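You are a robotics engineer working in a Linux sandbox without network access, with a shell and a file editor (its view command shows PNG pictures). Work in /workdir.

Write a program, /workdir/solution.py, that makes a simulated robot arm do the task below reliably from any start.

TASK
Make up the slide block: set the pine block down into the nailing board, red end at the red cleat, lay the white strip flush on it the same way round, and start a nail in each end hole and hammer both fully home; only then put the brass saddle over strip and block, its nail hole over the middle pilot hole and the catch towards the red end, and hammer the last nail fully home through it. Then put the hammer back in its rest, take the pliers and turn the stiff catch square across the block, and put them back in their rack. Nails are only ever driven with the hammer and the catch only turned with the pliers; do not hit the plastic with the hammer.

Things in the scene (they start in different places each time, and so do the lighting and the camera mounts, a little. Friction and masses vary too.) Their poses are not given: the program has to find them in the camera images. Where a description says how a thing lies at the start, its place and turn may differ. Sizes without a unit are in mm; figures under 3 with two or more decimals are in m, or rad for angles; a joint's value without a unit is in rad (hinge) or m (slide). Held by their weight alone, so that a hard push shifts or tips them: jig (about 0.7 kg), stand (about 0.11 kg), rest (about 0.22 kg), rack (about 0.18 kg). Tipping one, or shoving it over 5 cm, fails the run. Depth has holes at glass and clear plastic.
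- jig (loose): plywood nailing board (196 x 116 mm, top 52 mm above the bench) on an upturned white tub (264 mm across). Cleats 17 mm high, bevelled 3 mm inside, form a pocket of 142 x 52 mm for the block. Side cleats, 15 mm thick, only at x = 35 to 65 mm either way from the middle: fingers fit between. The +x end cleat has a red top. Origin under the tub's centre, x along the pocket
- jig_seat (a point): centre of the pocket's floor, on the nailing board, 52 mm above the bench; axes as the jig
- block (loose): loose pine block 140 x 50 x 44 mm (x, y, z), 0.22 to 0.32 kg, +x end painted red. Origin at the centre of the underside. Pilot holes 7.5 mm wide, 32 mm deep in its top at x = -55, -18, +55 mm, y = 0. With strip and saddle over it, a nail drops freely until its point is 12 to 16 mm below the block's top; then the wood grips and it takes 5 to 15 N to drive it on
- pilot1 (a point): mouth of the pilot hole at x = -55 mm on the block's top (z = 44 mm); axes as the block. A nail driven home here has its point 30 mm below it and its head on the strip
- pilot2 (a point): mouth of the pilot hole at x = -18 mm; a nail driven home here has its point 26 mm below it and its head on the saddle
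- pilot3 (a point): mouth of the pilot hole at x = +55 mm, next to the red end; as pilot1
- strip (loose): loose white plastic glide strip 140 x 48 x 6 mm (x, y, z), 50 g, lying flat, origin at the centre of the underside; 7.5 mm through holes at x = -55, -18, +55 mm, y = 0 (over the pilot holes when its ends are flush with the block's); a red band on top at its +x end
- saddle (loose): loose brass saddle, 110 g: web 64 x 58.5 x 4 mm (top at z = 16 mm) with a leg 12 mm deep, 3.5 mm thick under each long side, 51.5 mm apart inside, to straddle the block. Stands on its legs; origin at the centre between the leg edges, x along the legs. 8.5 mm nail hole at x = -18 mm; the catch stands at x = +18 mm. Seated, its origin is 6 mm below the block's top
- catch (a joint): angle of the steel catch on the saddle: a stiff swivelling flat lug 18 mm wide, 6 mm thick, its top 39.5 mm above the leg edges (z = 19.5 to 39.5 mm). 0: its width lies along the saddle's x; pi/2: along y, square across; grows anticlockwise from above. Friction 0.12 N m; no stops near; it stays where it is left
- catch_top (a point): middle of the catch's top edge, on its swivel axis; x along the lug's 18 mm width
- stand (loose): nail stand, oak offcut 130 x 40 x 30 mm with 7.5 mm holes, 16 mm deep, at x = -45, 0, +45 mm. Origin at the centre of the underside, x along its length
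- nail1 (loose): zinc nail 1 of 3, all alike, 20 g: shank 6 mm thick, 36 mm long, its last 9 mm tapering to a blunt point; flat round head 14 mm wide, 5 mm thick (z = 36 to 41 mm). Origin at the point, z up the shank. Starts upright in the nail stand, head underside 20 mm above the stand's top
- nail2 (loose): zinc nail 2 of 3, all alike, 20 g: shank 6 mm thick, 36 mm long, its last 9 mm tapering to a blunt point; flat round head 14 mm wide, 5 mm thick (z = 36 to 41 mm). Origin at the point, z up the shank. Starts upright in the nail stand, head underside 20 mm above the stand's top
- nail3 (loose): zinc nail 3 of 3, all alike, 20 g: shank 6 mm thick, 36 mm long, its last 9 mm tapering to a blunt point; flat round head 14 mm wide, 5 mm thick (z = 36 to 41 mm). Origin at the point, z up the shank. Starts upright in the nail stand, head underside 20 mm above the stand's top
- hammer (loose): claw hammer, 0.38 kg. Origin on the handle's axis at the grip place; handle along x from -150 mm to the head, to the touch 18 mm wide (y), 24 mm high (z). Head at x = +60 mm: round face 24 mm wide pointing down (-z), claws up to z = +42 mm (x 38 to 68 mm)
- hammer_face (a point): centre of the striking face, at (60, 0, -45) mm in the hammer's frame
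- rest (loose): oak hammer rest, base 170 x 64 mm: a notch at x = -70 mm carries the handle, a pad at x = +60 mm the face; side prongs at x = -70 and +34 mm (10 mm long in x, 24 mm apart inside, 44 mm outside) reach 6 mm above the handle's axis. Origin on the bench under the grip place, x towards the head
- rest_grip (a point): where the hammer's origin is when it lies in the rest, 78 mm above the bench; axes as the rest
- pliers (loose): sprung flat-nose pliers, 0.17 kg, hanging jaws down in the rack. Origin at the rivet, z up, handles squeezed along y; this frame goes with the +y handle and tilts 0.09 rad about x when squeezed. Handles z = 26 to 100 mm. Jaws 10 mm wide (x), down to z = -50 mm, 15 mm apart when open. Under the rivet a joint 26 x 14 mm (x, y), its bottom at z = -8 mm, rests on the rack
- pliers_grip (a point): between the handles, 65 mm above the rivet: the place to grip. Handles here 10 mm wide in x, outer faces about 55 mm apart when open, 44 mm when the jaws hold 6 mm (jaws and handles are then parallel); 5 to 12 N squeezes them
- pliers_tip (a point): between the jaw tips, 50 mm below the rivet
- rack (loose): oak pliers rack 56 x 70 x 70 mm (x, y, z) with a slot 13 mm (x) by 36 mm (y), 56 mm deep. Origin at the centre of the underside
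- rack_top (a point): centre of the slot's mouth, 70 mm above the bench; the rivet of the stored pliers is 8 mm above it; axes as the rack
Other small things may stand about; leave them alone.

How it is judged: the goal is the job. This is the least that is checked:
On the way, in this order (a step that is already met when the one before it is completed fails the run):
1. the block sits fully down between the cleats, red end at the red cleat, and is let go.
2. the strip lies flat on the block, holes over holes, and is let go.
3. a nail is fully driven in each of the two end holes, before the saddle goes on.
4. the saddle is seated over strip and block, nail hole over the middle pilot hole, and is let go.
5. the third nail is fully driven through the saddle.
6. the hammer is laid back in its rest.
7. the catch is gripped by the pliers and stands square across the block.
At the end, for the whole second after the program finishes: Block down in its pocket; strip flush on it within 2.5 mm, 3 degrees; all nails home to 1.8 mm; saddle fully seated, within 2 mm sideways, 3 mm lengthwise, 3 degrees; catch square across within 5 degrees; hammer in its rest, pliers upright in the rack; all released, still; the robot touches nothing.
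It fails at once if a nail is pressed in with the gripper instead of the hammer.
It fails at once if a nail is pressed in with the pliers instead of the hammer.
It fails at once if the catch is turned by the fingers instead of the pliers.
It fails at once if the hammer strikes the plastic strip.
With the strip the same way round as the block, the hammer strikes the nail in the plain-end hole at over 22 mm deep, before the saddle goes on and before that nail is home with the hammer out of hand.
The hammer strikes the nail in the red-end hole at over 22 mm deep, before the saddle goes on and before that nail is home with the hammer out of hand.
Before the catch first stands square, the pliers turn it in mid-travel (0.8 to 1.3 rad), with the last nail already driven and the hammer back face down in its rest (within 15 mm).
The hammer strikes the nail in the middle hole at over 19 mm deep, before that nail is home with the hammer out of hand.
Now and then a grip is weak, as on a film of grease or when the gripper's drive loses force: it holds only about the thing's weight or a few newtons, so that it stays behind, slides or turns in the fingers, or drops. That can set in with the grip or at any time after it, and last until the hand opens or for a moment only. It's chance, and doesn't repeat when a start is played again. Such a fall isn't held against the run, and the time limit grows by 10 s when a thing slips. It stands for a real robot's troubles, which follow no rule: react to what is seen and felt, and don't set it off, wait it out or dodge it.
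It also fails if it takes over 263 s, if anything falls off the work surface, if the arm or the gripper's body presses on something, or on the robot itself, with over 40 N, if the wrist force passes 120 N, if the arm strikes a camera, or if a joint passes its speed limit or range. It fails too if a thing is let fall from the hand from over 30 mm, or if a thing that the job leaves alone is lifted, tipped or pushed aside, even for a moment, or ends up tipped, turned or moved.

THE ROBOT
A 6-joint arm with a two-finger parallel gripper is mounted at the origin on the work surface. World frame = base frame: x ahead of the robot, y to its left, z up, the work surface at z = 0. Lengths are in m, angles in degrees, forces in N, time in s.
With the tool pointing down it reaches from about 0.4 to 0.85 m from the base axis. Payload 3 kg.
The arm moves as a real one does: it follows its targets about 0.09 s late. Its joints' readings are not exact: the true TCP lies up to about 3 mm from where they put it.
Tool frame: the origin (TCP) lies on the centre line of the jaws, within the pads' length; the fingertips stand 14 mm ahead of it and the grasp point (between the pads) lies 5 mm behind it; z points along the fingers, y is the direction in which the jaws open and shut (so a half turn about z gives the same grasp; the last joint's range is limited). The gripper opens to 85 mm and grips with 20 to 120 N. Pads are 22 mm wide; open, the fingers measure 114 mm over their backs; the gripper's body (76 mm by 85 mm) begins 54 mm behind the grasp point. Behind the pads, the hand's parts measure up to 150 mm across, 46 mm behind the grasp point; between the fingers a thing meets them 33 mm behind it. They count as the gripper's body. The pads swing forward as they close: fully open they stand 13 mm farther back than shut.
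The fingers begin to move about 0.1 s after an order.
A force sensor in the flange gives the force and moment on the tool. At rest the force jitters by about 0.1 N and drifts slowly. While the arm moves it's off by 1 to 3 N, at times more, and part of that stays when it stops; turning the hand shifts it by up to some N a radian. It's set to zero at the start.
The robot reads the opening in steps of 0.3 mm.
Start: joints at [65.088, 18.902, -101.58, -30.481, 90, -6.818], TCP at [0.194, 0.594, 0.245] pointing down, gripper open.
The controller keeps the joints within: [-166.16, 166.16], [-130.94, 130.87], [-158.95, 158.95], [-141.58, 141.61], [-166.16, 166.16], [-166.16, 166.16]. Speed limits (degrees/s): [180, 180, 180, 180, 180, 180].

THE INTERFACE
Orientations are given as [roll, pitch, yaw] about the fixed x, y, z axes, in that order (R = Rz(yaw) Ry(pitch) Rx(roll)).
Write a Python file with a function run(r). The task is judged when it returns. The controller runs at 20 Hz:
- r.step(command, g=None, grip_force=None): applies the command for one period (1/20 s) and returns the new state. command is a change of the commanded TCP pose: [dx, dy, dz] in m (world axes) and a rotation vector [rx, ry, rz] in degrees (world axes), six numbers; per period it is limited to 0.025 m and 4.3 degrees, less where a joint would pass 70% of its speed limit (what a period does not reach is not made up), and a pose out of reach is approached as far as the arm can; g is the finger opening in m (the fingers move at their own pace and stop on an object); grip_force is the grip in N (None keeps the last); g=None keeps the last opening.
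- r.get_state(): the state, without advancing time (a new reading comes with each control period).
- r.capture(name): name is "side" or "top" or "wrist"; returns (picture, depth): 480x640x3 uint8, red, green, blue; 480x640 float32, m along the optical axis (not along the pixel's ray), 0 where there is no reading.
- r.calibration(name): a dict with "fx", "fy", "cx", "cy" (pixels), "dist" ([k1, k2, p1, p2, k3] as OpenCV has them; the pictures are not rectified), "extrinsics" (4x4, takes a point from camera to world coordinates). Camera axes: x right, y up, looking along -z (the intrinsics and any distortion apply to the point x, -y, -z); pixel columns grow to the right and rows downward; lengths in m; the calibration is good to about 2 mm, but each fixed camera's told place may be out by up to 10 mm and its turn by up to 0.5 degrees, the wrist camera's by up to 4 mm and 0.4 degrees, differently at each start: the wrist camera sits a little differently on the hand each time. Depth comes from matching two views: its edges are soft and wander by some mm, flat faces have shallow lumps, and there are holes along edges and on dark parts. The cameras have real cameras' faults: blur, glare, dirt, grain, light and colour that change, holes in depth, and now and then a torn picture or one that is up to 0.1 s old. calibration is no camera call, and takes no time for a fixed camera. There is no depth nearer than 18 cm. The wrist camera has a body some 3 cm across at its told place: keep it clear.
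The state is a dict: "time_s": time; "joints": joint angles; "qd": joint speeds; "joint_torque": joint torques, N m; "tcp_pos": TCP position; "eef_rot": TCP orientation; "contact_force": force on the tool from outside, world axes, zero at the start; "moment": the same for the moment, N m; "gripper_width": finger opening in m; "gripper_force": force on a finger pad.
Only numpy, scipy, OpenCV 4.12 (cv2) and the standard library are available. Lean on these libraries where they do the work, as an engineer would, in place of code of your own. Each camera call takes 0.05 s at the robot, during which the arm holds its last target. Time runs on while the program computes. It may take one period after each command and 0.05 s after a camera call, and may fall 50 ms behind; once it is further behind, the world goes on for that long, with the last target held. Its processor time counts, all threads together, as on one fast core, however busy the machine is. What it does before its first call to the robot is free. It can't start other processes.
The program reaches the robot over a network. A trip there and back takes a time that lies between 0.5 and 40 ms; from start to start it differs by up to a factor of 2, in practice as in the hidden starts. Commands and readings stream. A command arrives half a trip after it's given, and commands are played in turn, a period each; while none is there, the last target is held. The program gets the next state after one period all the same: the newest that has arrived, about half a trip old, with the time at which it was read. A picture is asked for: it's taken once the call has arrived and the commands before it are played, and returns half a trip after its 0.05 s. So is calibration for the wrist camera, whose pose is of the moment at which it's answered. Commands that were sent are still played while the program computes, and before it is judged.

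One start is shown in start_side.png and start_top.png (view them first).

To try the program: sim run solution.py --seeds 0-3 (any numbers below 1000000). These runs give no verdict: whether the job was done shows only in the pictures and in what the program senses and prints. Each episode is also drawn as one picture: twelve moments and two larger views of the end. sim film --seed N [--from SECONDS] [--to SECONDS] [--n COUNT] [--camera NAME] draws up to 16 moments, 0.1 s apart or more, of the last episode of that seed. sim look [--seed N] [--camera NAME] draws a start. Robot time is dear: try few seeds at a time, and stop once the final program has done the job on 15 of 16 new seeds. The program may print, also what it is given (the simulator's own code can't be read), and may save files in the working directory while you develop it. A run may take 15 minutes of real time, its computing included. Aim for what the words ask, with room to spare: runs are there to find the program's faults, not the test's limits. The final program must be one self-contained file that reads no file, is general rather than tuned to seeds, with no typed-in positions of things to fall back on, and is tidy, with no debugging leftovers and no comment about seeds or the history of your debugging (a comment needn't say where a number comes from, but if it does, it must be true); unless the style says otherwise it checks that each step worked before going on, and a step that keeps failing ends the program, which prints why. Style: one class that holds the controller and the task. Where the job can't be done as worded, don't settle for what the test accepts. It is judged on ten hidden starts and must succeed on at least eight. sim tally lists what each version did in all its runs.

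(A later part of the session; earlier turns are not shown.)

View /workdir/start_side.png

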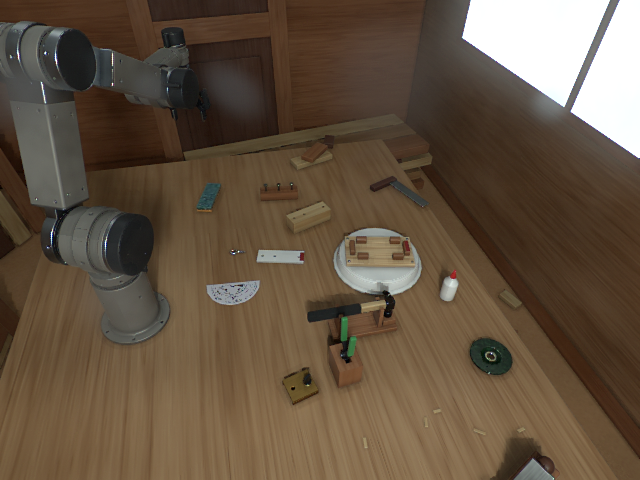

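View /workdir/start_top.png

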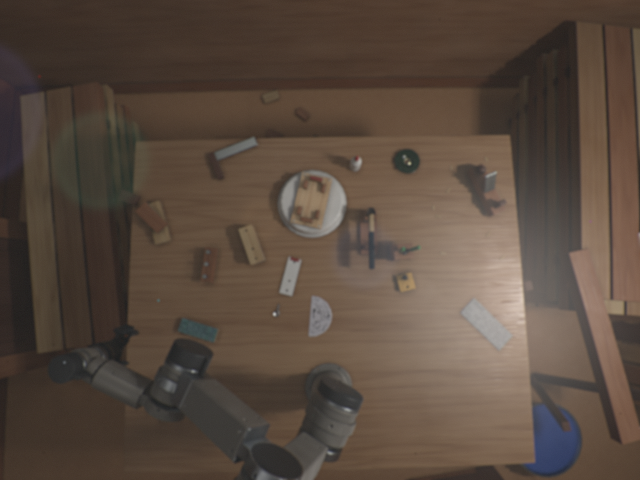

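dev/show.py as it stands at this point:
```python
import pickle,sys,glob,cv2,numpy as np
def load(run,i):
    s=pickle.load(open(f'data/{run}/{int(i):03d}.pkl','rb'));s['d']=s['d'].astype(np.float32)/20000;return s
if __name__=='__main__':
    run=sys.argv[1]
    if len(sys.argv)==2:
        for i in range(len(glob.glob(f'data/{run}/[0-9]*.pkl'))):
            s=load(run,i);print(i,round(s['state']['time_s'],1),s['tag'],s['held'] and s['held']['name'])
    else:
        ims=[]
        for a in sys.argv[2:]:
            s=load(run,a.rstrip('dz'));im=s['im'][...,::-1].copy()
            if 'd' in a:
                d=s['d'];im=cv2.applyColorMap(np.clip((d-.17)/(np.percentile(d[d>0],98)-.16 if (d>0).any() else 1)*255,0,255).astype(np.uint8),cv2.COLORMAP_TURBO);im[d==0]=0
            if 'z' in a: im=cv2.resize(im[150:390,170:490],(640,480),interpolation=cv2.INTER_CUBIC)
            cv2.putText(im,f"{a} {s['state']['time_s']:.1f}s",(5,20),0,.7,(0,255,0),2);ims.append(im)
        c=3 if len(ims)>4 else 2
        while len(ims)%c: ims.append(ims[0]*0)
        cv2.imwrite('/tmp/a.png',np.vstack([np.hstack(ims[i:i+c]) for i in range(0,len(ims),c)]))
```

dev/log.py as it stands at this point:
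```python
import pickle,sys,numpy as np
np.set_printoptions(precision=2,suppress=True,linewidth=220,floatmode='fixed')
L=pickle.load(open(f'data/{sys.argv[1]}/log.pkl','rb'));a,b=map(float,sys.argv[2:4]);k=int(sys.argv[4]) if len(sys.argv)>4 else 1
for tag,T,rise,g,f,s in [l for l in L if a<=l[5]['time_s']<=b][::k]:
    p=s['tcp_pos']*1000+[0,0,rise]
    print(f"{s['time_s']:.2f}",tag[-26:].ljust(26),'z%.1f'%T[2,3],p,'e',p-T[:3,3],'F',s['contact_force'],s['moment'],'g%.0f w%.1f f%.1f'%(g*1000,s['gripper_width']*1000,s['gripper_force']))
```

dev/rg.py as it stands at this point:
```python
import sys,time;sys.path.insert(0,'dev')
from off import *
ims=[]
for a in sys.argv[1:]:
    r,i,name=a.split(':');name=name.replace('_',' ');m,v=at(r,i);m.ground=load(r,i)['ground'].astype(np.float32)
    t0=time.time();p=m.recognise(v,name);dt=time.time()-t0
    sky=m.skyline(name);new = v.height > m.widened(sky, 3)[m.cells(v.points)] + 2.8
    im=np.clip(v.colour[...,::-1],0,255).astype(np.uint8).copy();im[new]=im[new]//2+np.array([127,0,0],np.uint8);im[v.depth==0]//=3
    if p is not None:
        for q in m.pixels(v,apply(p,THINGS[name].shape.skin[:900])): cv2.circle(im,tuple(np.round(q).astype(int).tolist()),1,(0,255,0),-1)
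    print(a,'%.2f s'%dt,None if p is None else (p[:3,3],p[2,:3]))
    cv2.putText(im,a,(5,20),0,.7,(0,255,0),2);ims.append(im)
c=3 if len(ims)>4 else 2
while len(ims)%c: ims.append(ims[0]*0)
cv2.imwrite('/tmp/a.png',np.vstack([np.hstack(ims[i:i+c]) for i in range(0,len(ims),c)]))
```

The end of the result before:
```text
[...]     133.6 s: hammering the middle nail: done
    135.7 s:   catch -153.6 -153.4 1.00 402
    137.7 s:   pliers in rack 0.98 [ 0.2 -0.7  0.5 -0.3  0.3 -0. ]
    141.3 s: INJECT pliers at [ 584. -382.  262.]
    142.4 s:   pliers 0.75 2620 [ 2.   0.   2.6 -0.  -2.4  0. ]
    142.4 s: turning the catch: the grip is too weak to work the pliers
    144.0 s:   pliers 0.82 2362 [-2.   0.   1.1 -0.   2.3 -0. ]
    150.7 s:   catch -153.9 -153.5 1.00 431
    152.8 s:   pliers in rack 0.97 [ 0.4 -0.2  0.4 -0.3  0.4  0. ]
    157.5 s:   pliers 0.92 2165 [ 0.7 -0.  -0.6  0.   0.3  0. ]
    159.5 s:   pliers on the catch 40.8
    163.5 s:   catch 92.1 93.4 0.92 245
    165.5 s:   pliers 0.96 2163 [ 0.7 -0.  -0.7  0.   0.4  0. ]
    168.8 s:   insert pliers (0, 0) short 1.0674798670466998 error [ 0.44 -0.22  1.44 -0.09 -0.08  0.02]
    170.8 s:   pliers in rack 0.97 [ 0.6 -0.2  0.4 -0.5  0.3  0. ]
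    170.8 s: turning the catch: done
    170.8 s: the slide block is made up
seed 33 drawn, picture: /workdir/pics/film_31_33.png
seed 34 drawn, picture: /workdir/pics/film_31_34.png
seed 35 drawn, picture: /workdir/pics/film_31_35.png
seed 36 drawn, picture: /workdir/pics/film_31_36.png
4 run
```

```bash
cd /workdir && sim film --seed 33 --from 62.8 --to 74 --n 16 --camera side | tail -1; for s in s33 s34; do python3 dev/show.py $s | grep -E "examine|side" | sed 's/<genexpr>.attempt.//' | tr '\n' ';'; echo; done; python3 dev/log.py s33 62.8 73 4 | cut -c1-190
```

```text
picture: /workdir/pics/part_4_33.png
47 65.8 put_aside/return_hammer/hammer_from_side hammer;52 78.1 hammer_nails/take_hammer/rest_hammer/salvage/search/examine/look_at/look None;53 78.2 hammer_nails/take_hammer/rest_hammer/salvage/search/examine/look_at/look None;58 86.2 hammer_nails/take_hammer/rest_hammer/salvage/search/examine/look_at/look None;59 86.3 hammer_nails/take_hammer/rest_hammer/salvage/search/examine/look_at/look None;64 92.2 hammer_nails/take_hammer/rest_hammer/salvage/search/examine/look_at/look None;65 92.3 hammer_nails/take_hammer/rest_hammer/salvage/search/examine/look_at/look None;70 98.0 hammer_nails/take_hammer/rest_hammer/salvage/search/examine/look_at/look None;71 98.1 hammer_nails/take_hammer/rest_hammer/salvage/search/examine/look_at/look None;
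100 134.7 turn_catch/rack_pliers/salvage/search/examine/look_at/look None;101 134.8 turn_catch/rack_pliers/salvage/search/examine/look_at/look None;106 145.1 turn_catch/rack_pliers/salvage/search/examine/look_at/look None;107 145.2 turn_catch/rack_pliers/salvage/search/examine/look_at/look None;112 153.3 turn_catch/rack_pliers/salvage/search/examine/look_at/look None;113 153.4 turn_catch/rack_pliers/salvage/search/examine/look_at/look None;
62.80 attempt/hammer_nails/drive z150.7 [462.58  -7.11 154.06] e [0.52 0.04 3.40] F [-0.27 -1.22  3.09] [-0.28  0.07 -0.04] g4 w16.0 f108.6
63.00 er_nails/drive/move/follow z168.0 [462.43  -7.23 155.24] e [  0.37  -0.08 -12.71] F [ 0.72 -0.68 -4.58] [-0.03  0.15 -0.02] g18 w17.7 f28.1
63.27 rn_hammer/lift/move/follow z173.4 [461.79  -7.12 170.77] e [-0.27  0.03 -2.61] F [ 1.82  0.23 -3.60] [0.01 0.03 0.01] g18 w18.0 f8.1
63.48 rn_hammer/lift/move/follow z198.9 [461.82  -7.12 184.64] e [ -0.24   0.03 -14.29] F [ 2.62 -0.66 -4.12] [-0.02 -0.00  0.01] g18 w18.0 f8.1
63.67 wing_over/lift/move/follow z215.3 [461.69  -7.10 202.85] e [ -0.37   0.04 -12.47] F [ 3.02  0.34 -4.98] [-0.01 -0.06  0.02] g18 w18.0 f9.1
63.88 r/travel/swing_over/follow z229.6 [461.84  -7.13 224.92] e [-1.03  1.96 -4.66] F [ 2.06  0.05 -2.19] [0.01 0.01 0.02] g18 w18.0 f9.1
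64.08 r/travel/swing_over/follow z230.9 [468.02 -22.29 229.85] e [-9.07 26.28 -1.00] F [ 0.71 -0.36 -3.27] [0.13 0.06 0.02] g18 w18.0 f9.1
64.28 r/travel/swing_over/follow z231.3 [485.56 -76.35 232.97] e [-7.34 41.46  1.64] F [ 2.01  1.65 -3.51] [ 0.07 -0.01  0.02] g18 w18.0 f9.1
64.47 r/travel/swing_over/follow z230.1 [ 497.45 -146.41  233.50] e [-0.85 35.35  3.37] F [ 2.59 -0.43 -2.82] [-0.07 -0.02  0.02] g18 w18.0 f9.1
64.67 _hammer/travel/move/follow z227.4 [ 499.48 -193.15  232.68] e [1.17 7.87 5.27] F [ 0.59 -0.87 -3.86] [-0.21  0.00  0.02] g18 w18.0 f9.1
64.88 _hammer/travel/move/follow z190.8 [ 499.91 -199.34  216.86] e [ 1.60  1.68 26.03] F [ 0.99  0.39 -2.13] [-0.01 -0.01  0.00] g18 w18.0 f9.2
65.08 _hammer/travel/move/follow z147.8 [ 500.66 -199.80  172.64] e [ 2.35  1.21 24.84] F [ 1.39 -0.87 -4.92] [-0.01  0.00  0.02] g18 w18.0 f9.1
65.28 eturn_hammer/travel/settle z140.0 [ 500.75 -199.84  144.28] e [2.44 1.18 4.28] F [ 1.37 -0.46 -5.32] [-0.02  0.00  0.01] g18 w18.0 f9.1
65.47 eturn_hammer/travel/settle z140.0 [ 499.53 -200.59  141.62] e [1.23 0.43 1.62] F [ 1.88 -0.19 -3.39] [-0.02  0.01  0.03] g18 w18.0 f9.1
65.67 eturn_hammer/travel/settle z140.0 [ 498.67 -200.98  140.59] e [0.36 0.03 0.59] F [ 1.61 -0.18 -3.26] [-0.01  0.01  0.01] g18 w18.0 f9.1
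66.07 /return_hammer/move/follow z140.0 [ 498.23 -200.92  139.57] e [-8.39 -0.52 -0.43] F [ 0.64 -0.47 -2.99] [-0.11  0.09  0.02] g18 w18.0 f9.1
66.27 /return_hammer/move/follow z140.0 [ 524.27 -200.03  139.83] e [-25.84  -2.88  -0.17] F [ 0.88 -0.29 -4.33] [0.16 0.16 0.01] g18 w18.0 f9.1
66.47 /return_hammer/move/follow z140.0 [ 565.51 -198.64  139.51] e [-12.74  -3.60  -0.49] F [-1.12  0.89  2.05] [-0.05  1.06 -0.00] g18 w18.0 f9.1
66.67 aside/return_hammer/settle z132.7 [ 575.47 -197.75  134.75] e [-2.78 -2.70  2.07] F [ 1.68 -2.12 17.59] [-0.49  0.48  0.06] g18 w18.0 f11.0
66.87 aside/return_hammer/settle z132.7 [ 576.23 -198.12  132.49] e [-2.02 -3.07 -0.19] F [-5.10 -0.40  9.08] [-0.02  1.84 -0.01] g18 w18.0 f9.2
67.07 aside/return_hammer/settle z132.7 [ 576.27 -198.13  132.39] e [-1.98 -3.08 -0.29] F [-1.61 -0.80 13.40] [-0.18  1.10  0.01] g18 w18.0 f9.9
67.27 aside/return_hammer/settle z132.7 [ 576.25 -198.10  132.37] e [-2.00 -3.05 -0.31] F [-1.98 -0.52 12.99] [-0.14  1.19  0.02] g18 w18.0 f9.9
67.47 aside/return_hammer/settle z132.7 [ 576.25 -198.12  132.34] e [-2.00 -3.07 -0.34] F [-2.03 -0.78 13.10] [-0.15  1.17  0.01] g18 w18.0 f9.9
67.67 aside/return_hammer/settle z132.7 [ 576.28 -198.12  132.41] e [-1.97 -3.07 -0.27] F [-1.89 -0.83 13.12] [-0.14  1.19  0.03] g18 w18.0 f9.9
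67.87 aside/return_hammer/settle z132.7 [ 576.26 -198.15  132.39] e [-1.99 -3.10 -0.29] F [-2.00 -0.99 13.06] [-0.16  1.18  0.01] g18 w18.0 f9.9
68.07 t_aside/return_hammer/feel z130.5 [ 576.67 -198.31  132.30] e [-1.58 -3.26  1.83] F [-5.71  1.17 11.39] [ 0.23  2.06 -0.03] g18 w18.0 f9.7
68.27 side/return_hammer/fingers z132.1 [ 577.65 -198.45  131.26] e [-0.60 -3.40 -0.83] F [ 0.96  2.33 12.03] [ 0.50  0.49 -0.04] g18 w18.0 f10.7
68.47 side/return_hammer/fingers z132.1 [ 576.67 -197.86  131.16] e [-1.58 -2.81 -0.93] F [ 1.39 -3.25  1.45] [-0.71  0.20  0.05] g18 w18.0 f8.7
68.67 t_aside/return_hammer/feel z126.1 [ 578.09 -196.91  130.37] e [-0.16 -1.86  4.25] F [-3.92 -3.47 15.26] [-0.78  1.85  0.08] g18 w18.0 f11.6
68.87 t_aside/return_hammer/feel z120.2 [ 580.02 -197.10  127.76] e [ 1.77 -2.05  7.59] F [ 2.06 -1.89 14.65] [-0.36  0.49  0.03] g18 w18.0 f9.4
69.07 t_aside/return_hammer/feel z119.0 [ 579.96 -197.37  125.09] e [ 6.14 -1.99  6.13] F [ 3.99 -1.11 10.84] [-0.19 -0.30  0.03] g18 w18.0 f9.0
69.27 t_aside/return_hammer/feel z119.3 [ 574.99 -195.70  123.77] e [7.07 0.12 4.43] F [ 7.26 -6.76  9.76] [-1.61 -1.08  0.17] g18 w18.0 f13.7
69.47 t_aside/return_hammer/feel z119.7 [ 569.59 -194.63  122.93] e [7.56 1.63 3.21] F [ 8.55 -6.49 12.26] [-1.36 -1.16  0.02] g18 w18.0 f11.2
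69.67 t_aside/return_hammer/feel z119.5 [ 563.92 -194.57  122.70] e [7.76 2.13 3.25] F [ 8.26 -6.67 13.91] [-1.55 -1.11  0.02] g18 w18.0 f13.2
69.87 t_aside/return_hammer/feel z118.5 [ 558.37 -195.00  122.02] e [8.05 2.13 3.50] F [ 7.16 -7.40 16.20] [-1.77 -1.04 -0.02] g18 w18.0 f15.1
70.07 t_aside/return_hammer/feel z117.6 [ 550.26 -193.94  117.67] e [5.78 3.63 0.08] F [ 1.17 -0.89 -4.04] [-0.21 -0.12 -0.01] g18 w18.0 f7.6
70.27 t_aside/return_hammer/feel z116.3 [ 542.80 -195.82  116.52] e [4.07 2.18 0.18] F [ 2.01  0.70 -3.82] [ 0.14 -0.10  0.02] g18 w18.0 f7.6
70.47 t_aside/return_hammer/feel z114.1 [ 536.47 -197.60  115.14] e [3.24 0.81 0.99] F [ 2.39  0.98 -3.56] [ 0.19 -0.09  0.04] g18 w18.0 f7.6
70.67 t_aside/return_hammer/feel z111.9 [ 530.72 -198.49  113.06] e [2.98 0.33 1.11] F [ 1.81  0.18 -3.54] [ 0.18 -0.10  0.05] g18 w18.0 f7.6
70.87 t_aside/return_hammer/feel z109.8 [ 525.16 -198.99  110.89] e [2.91 0.24 1.14] F [ 2.18  1.11 -3.83] [ 0.15 -0.08  0.05] g18 w18.0 f7.6
71.07 t_aside/return_hammer/feel z106.4 [ 520.03 -199.45  108.48] e [2.65 0.14 2.08] F [ 2.62  0.68 -3.82] [ 0.18 -0.08  0.05] g18 w18.0 f7.6
71.27 t_aside/return_hammer/feel z103.0 [ 514.99 -199.80  104.61] e [2.48 0.16 1.57] F [ 2.01 -0.69 -4.30] [-0.01 -0.03  0.01] g18 w18.0 f7.6
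71.47 t_aside/return_hammer/feel z99.7 [ 510.10 -200.08  101.09] e [2.47 0.25 1.40] F [ 1.95 -0.45 -3.27] [ 0.01 -0.02  0.01] g18 w18.0 f7.5
71.67 t_aside/return_hammer/feel z95.6 [ 505.45 -200.45   97.60] e [2.05 0.19 2.01] F [ 2.02 -0.25 -3.64] [-0.02 -0.01  0.02] g18 w18.0 f7.5
71.87 t_aside/return_hammer/feel z91.2 [ 501.45 -200.75   93.39] e [2.07 0.19 2.15] F [ 1.83  0.11 -3.57] [-0.00 -0.02  0.01] g18 w18.0 f7.5
72.07 t_aside/return_hammer/feel z86.9 [ 497.45 -201.06   89.09] e [2.09 0.17 2.19] F [ 2.09 -0.03 -3.47] [-0.01 -0.01  0.01] g18 w18.0 f7.5
72.27 t_aside/return_hammer/feel z84.7 [ 493.78 -201.35   85.15] e [0.43 0.04 0.43] F [ 3.07  0.30 -1.29] [ 0.12 -0.34  0.01] g18 w18.0 f7.9
72.47 urn_hammer/release/fingers z84.7 [ 493.56 -201.49   84.95] e [ 0.21 -0.10  0.23] F [ 1.70 -0.34  0.29] [-0.01 -0.01  0.02] g31 w20.2 f0.0
72.67 hammer/release/move/follow z86.0 [ 493.54 -201.42   84.94] e [ 0.19 -0.04 -1.08] F [ 2.12 -0.23  0.29] [-0.02 -0.04  0.02] g31 w31.1 f0.0
72.87 hammer/release/move/follow z103.6 [ 493.21 -201.23   93.28] e [ -0.15   0.16 -10.29] F [ 1.02 -0.10 -0.32] [ 0.00 -0.04  0.01] g31 w31.1 f0.0
```

View /workdir/pics/part_4_33.png

```bash
cd /workdir && python3 dev/rg.py s33:53:hammer s33:59:hammer s34:101:pliers s34:107:pliers && python3 - <<'E'
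import sys;sys.path.insert(0,'dev')
from show import *
a=cv2.imread('/tmp/a.png');s=load('s33',47)['im'][...,::-1];b=cv2.resize(s[130:370,240:560],(640,480),interpolation=cv2.INTER_CUBIC)
c=load('s33',46)['im'][...,::-1]
cv2.imwrite('/tmp/a.png',np.hstack([a,np.vstack([b,c])]))
E
```

View /tmp/a.png

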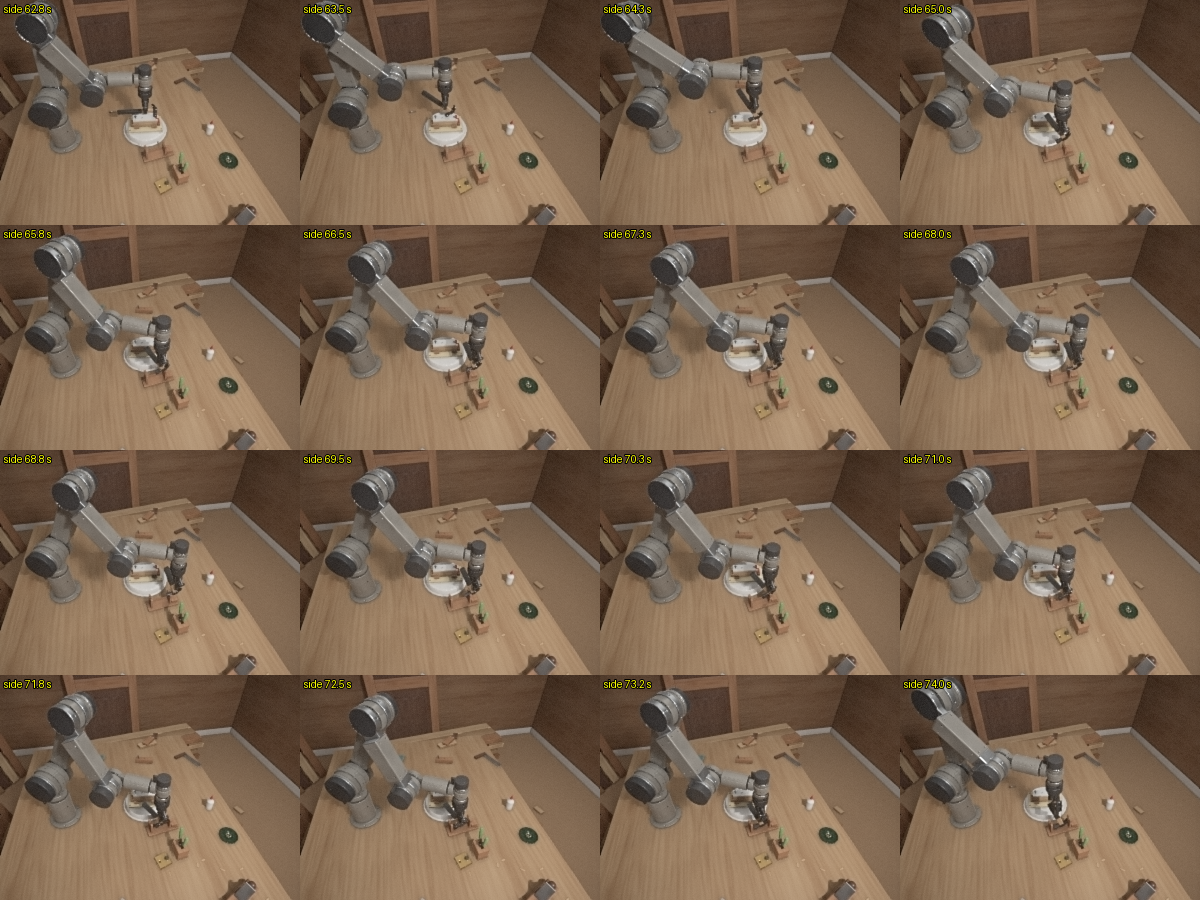

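```text
 78.2 s:   recognise 0.83
s33:53:hammer 0.53 s (array([ 491.53, -203.74,   94.9 ]), array([-0.94,  0.01, -0.35]))
 86.3 s:   recognise 0.88
s33:59:hammer 0.58 s (array([ 491.39, -203.32,   94.84]), array([-0.94,  0.01,  0.34]))
134.8 s:   recognise 0.93
s34:101:pliers 0.64 s (array([626.89, -51.67, 156.42]), array([0.02, 0.68, 0.74]))
145.2 s:   recognise 0.97
s34:107:pliers 0.45 s (array([ 680.7 , -134.51,   39.15]), array([ 0.94,  0.02, -0.34]))
```

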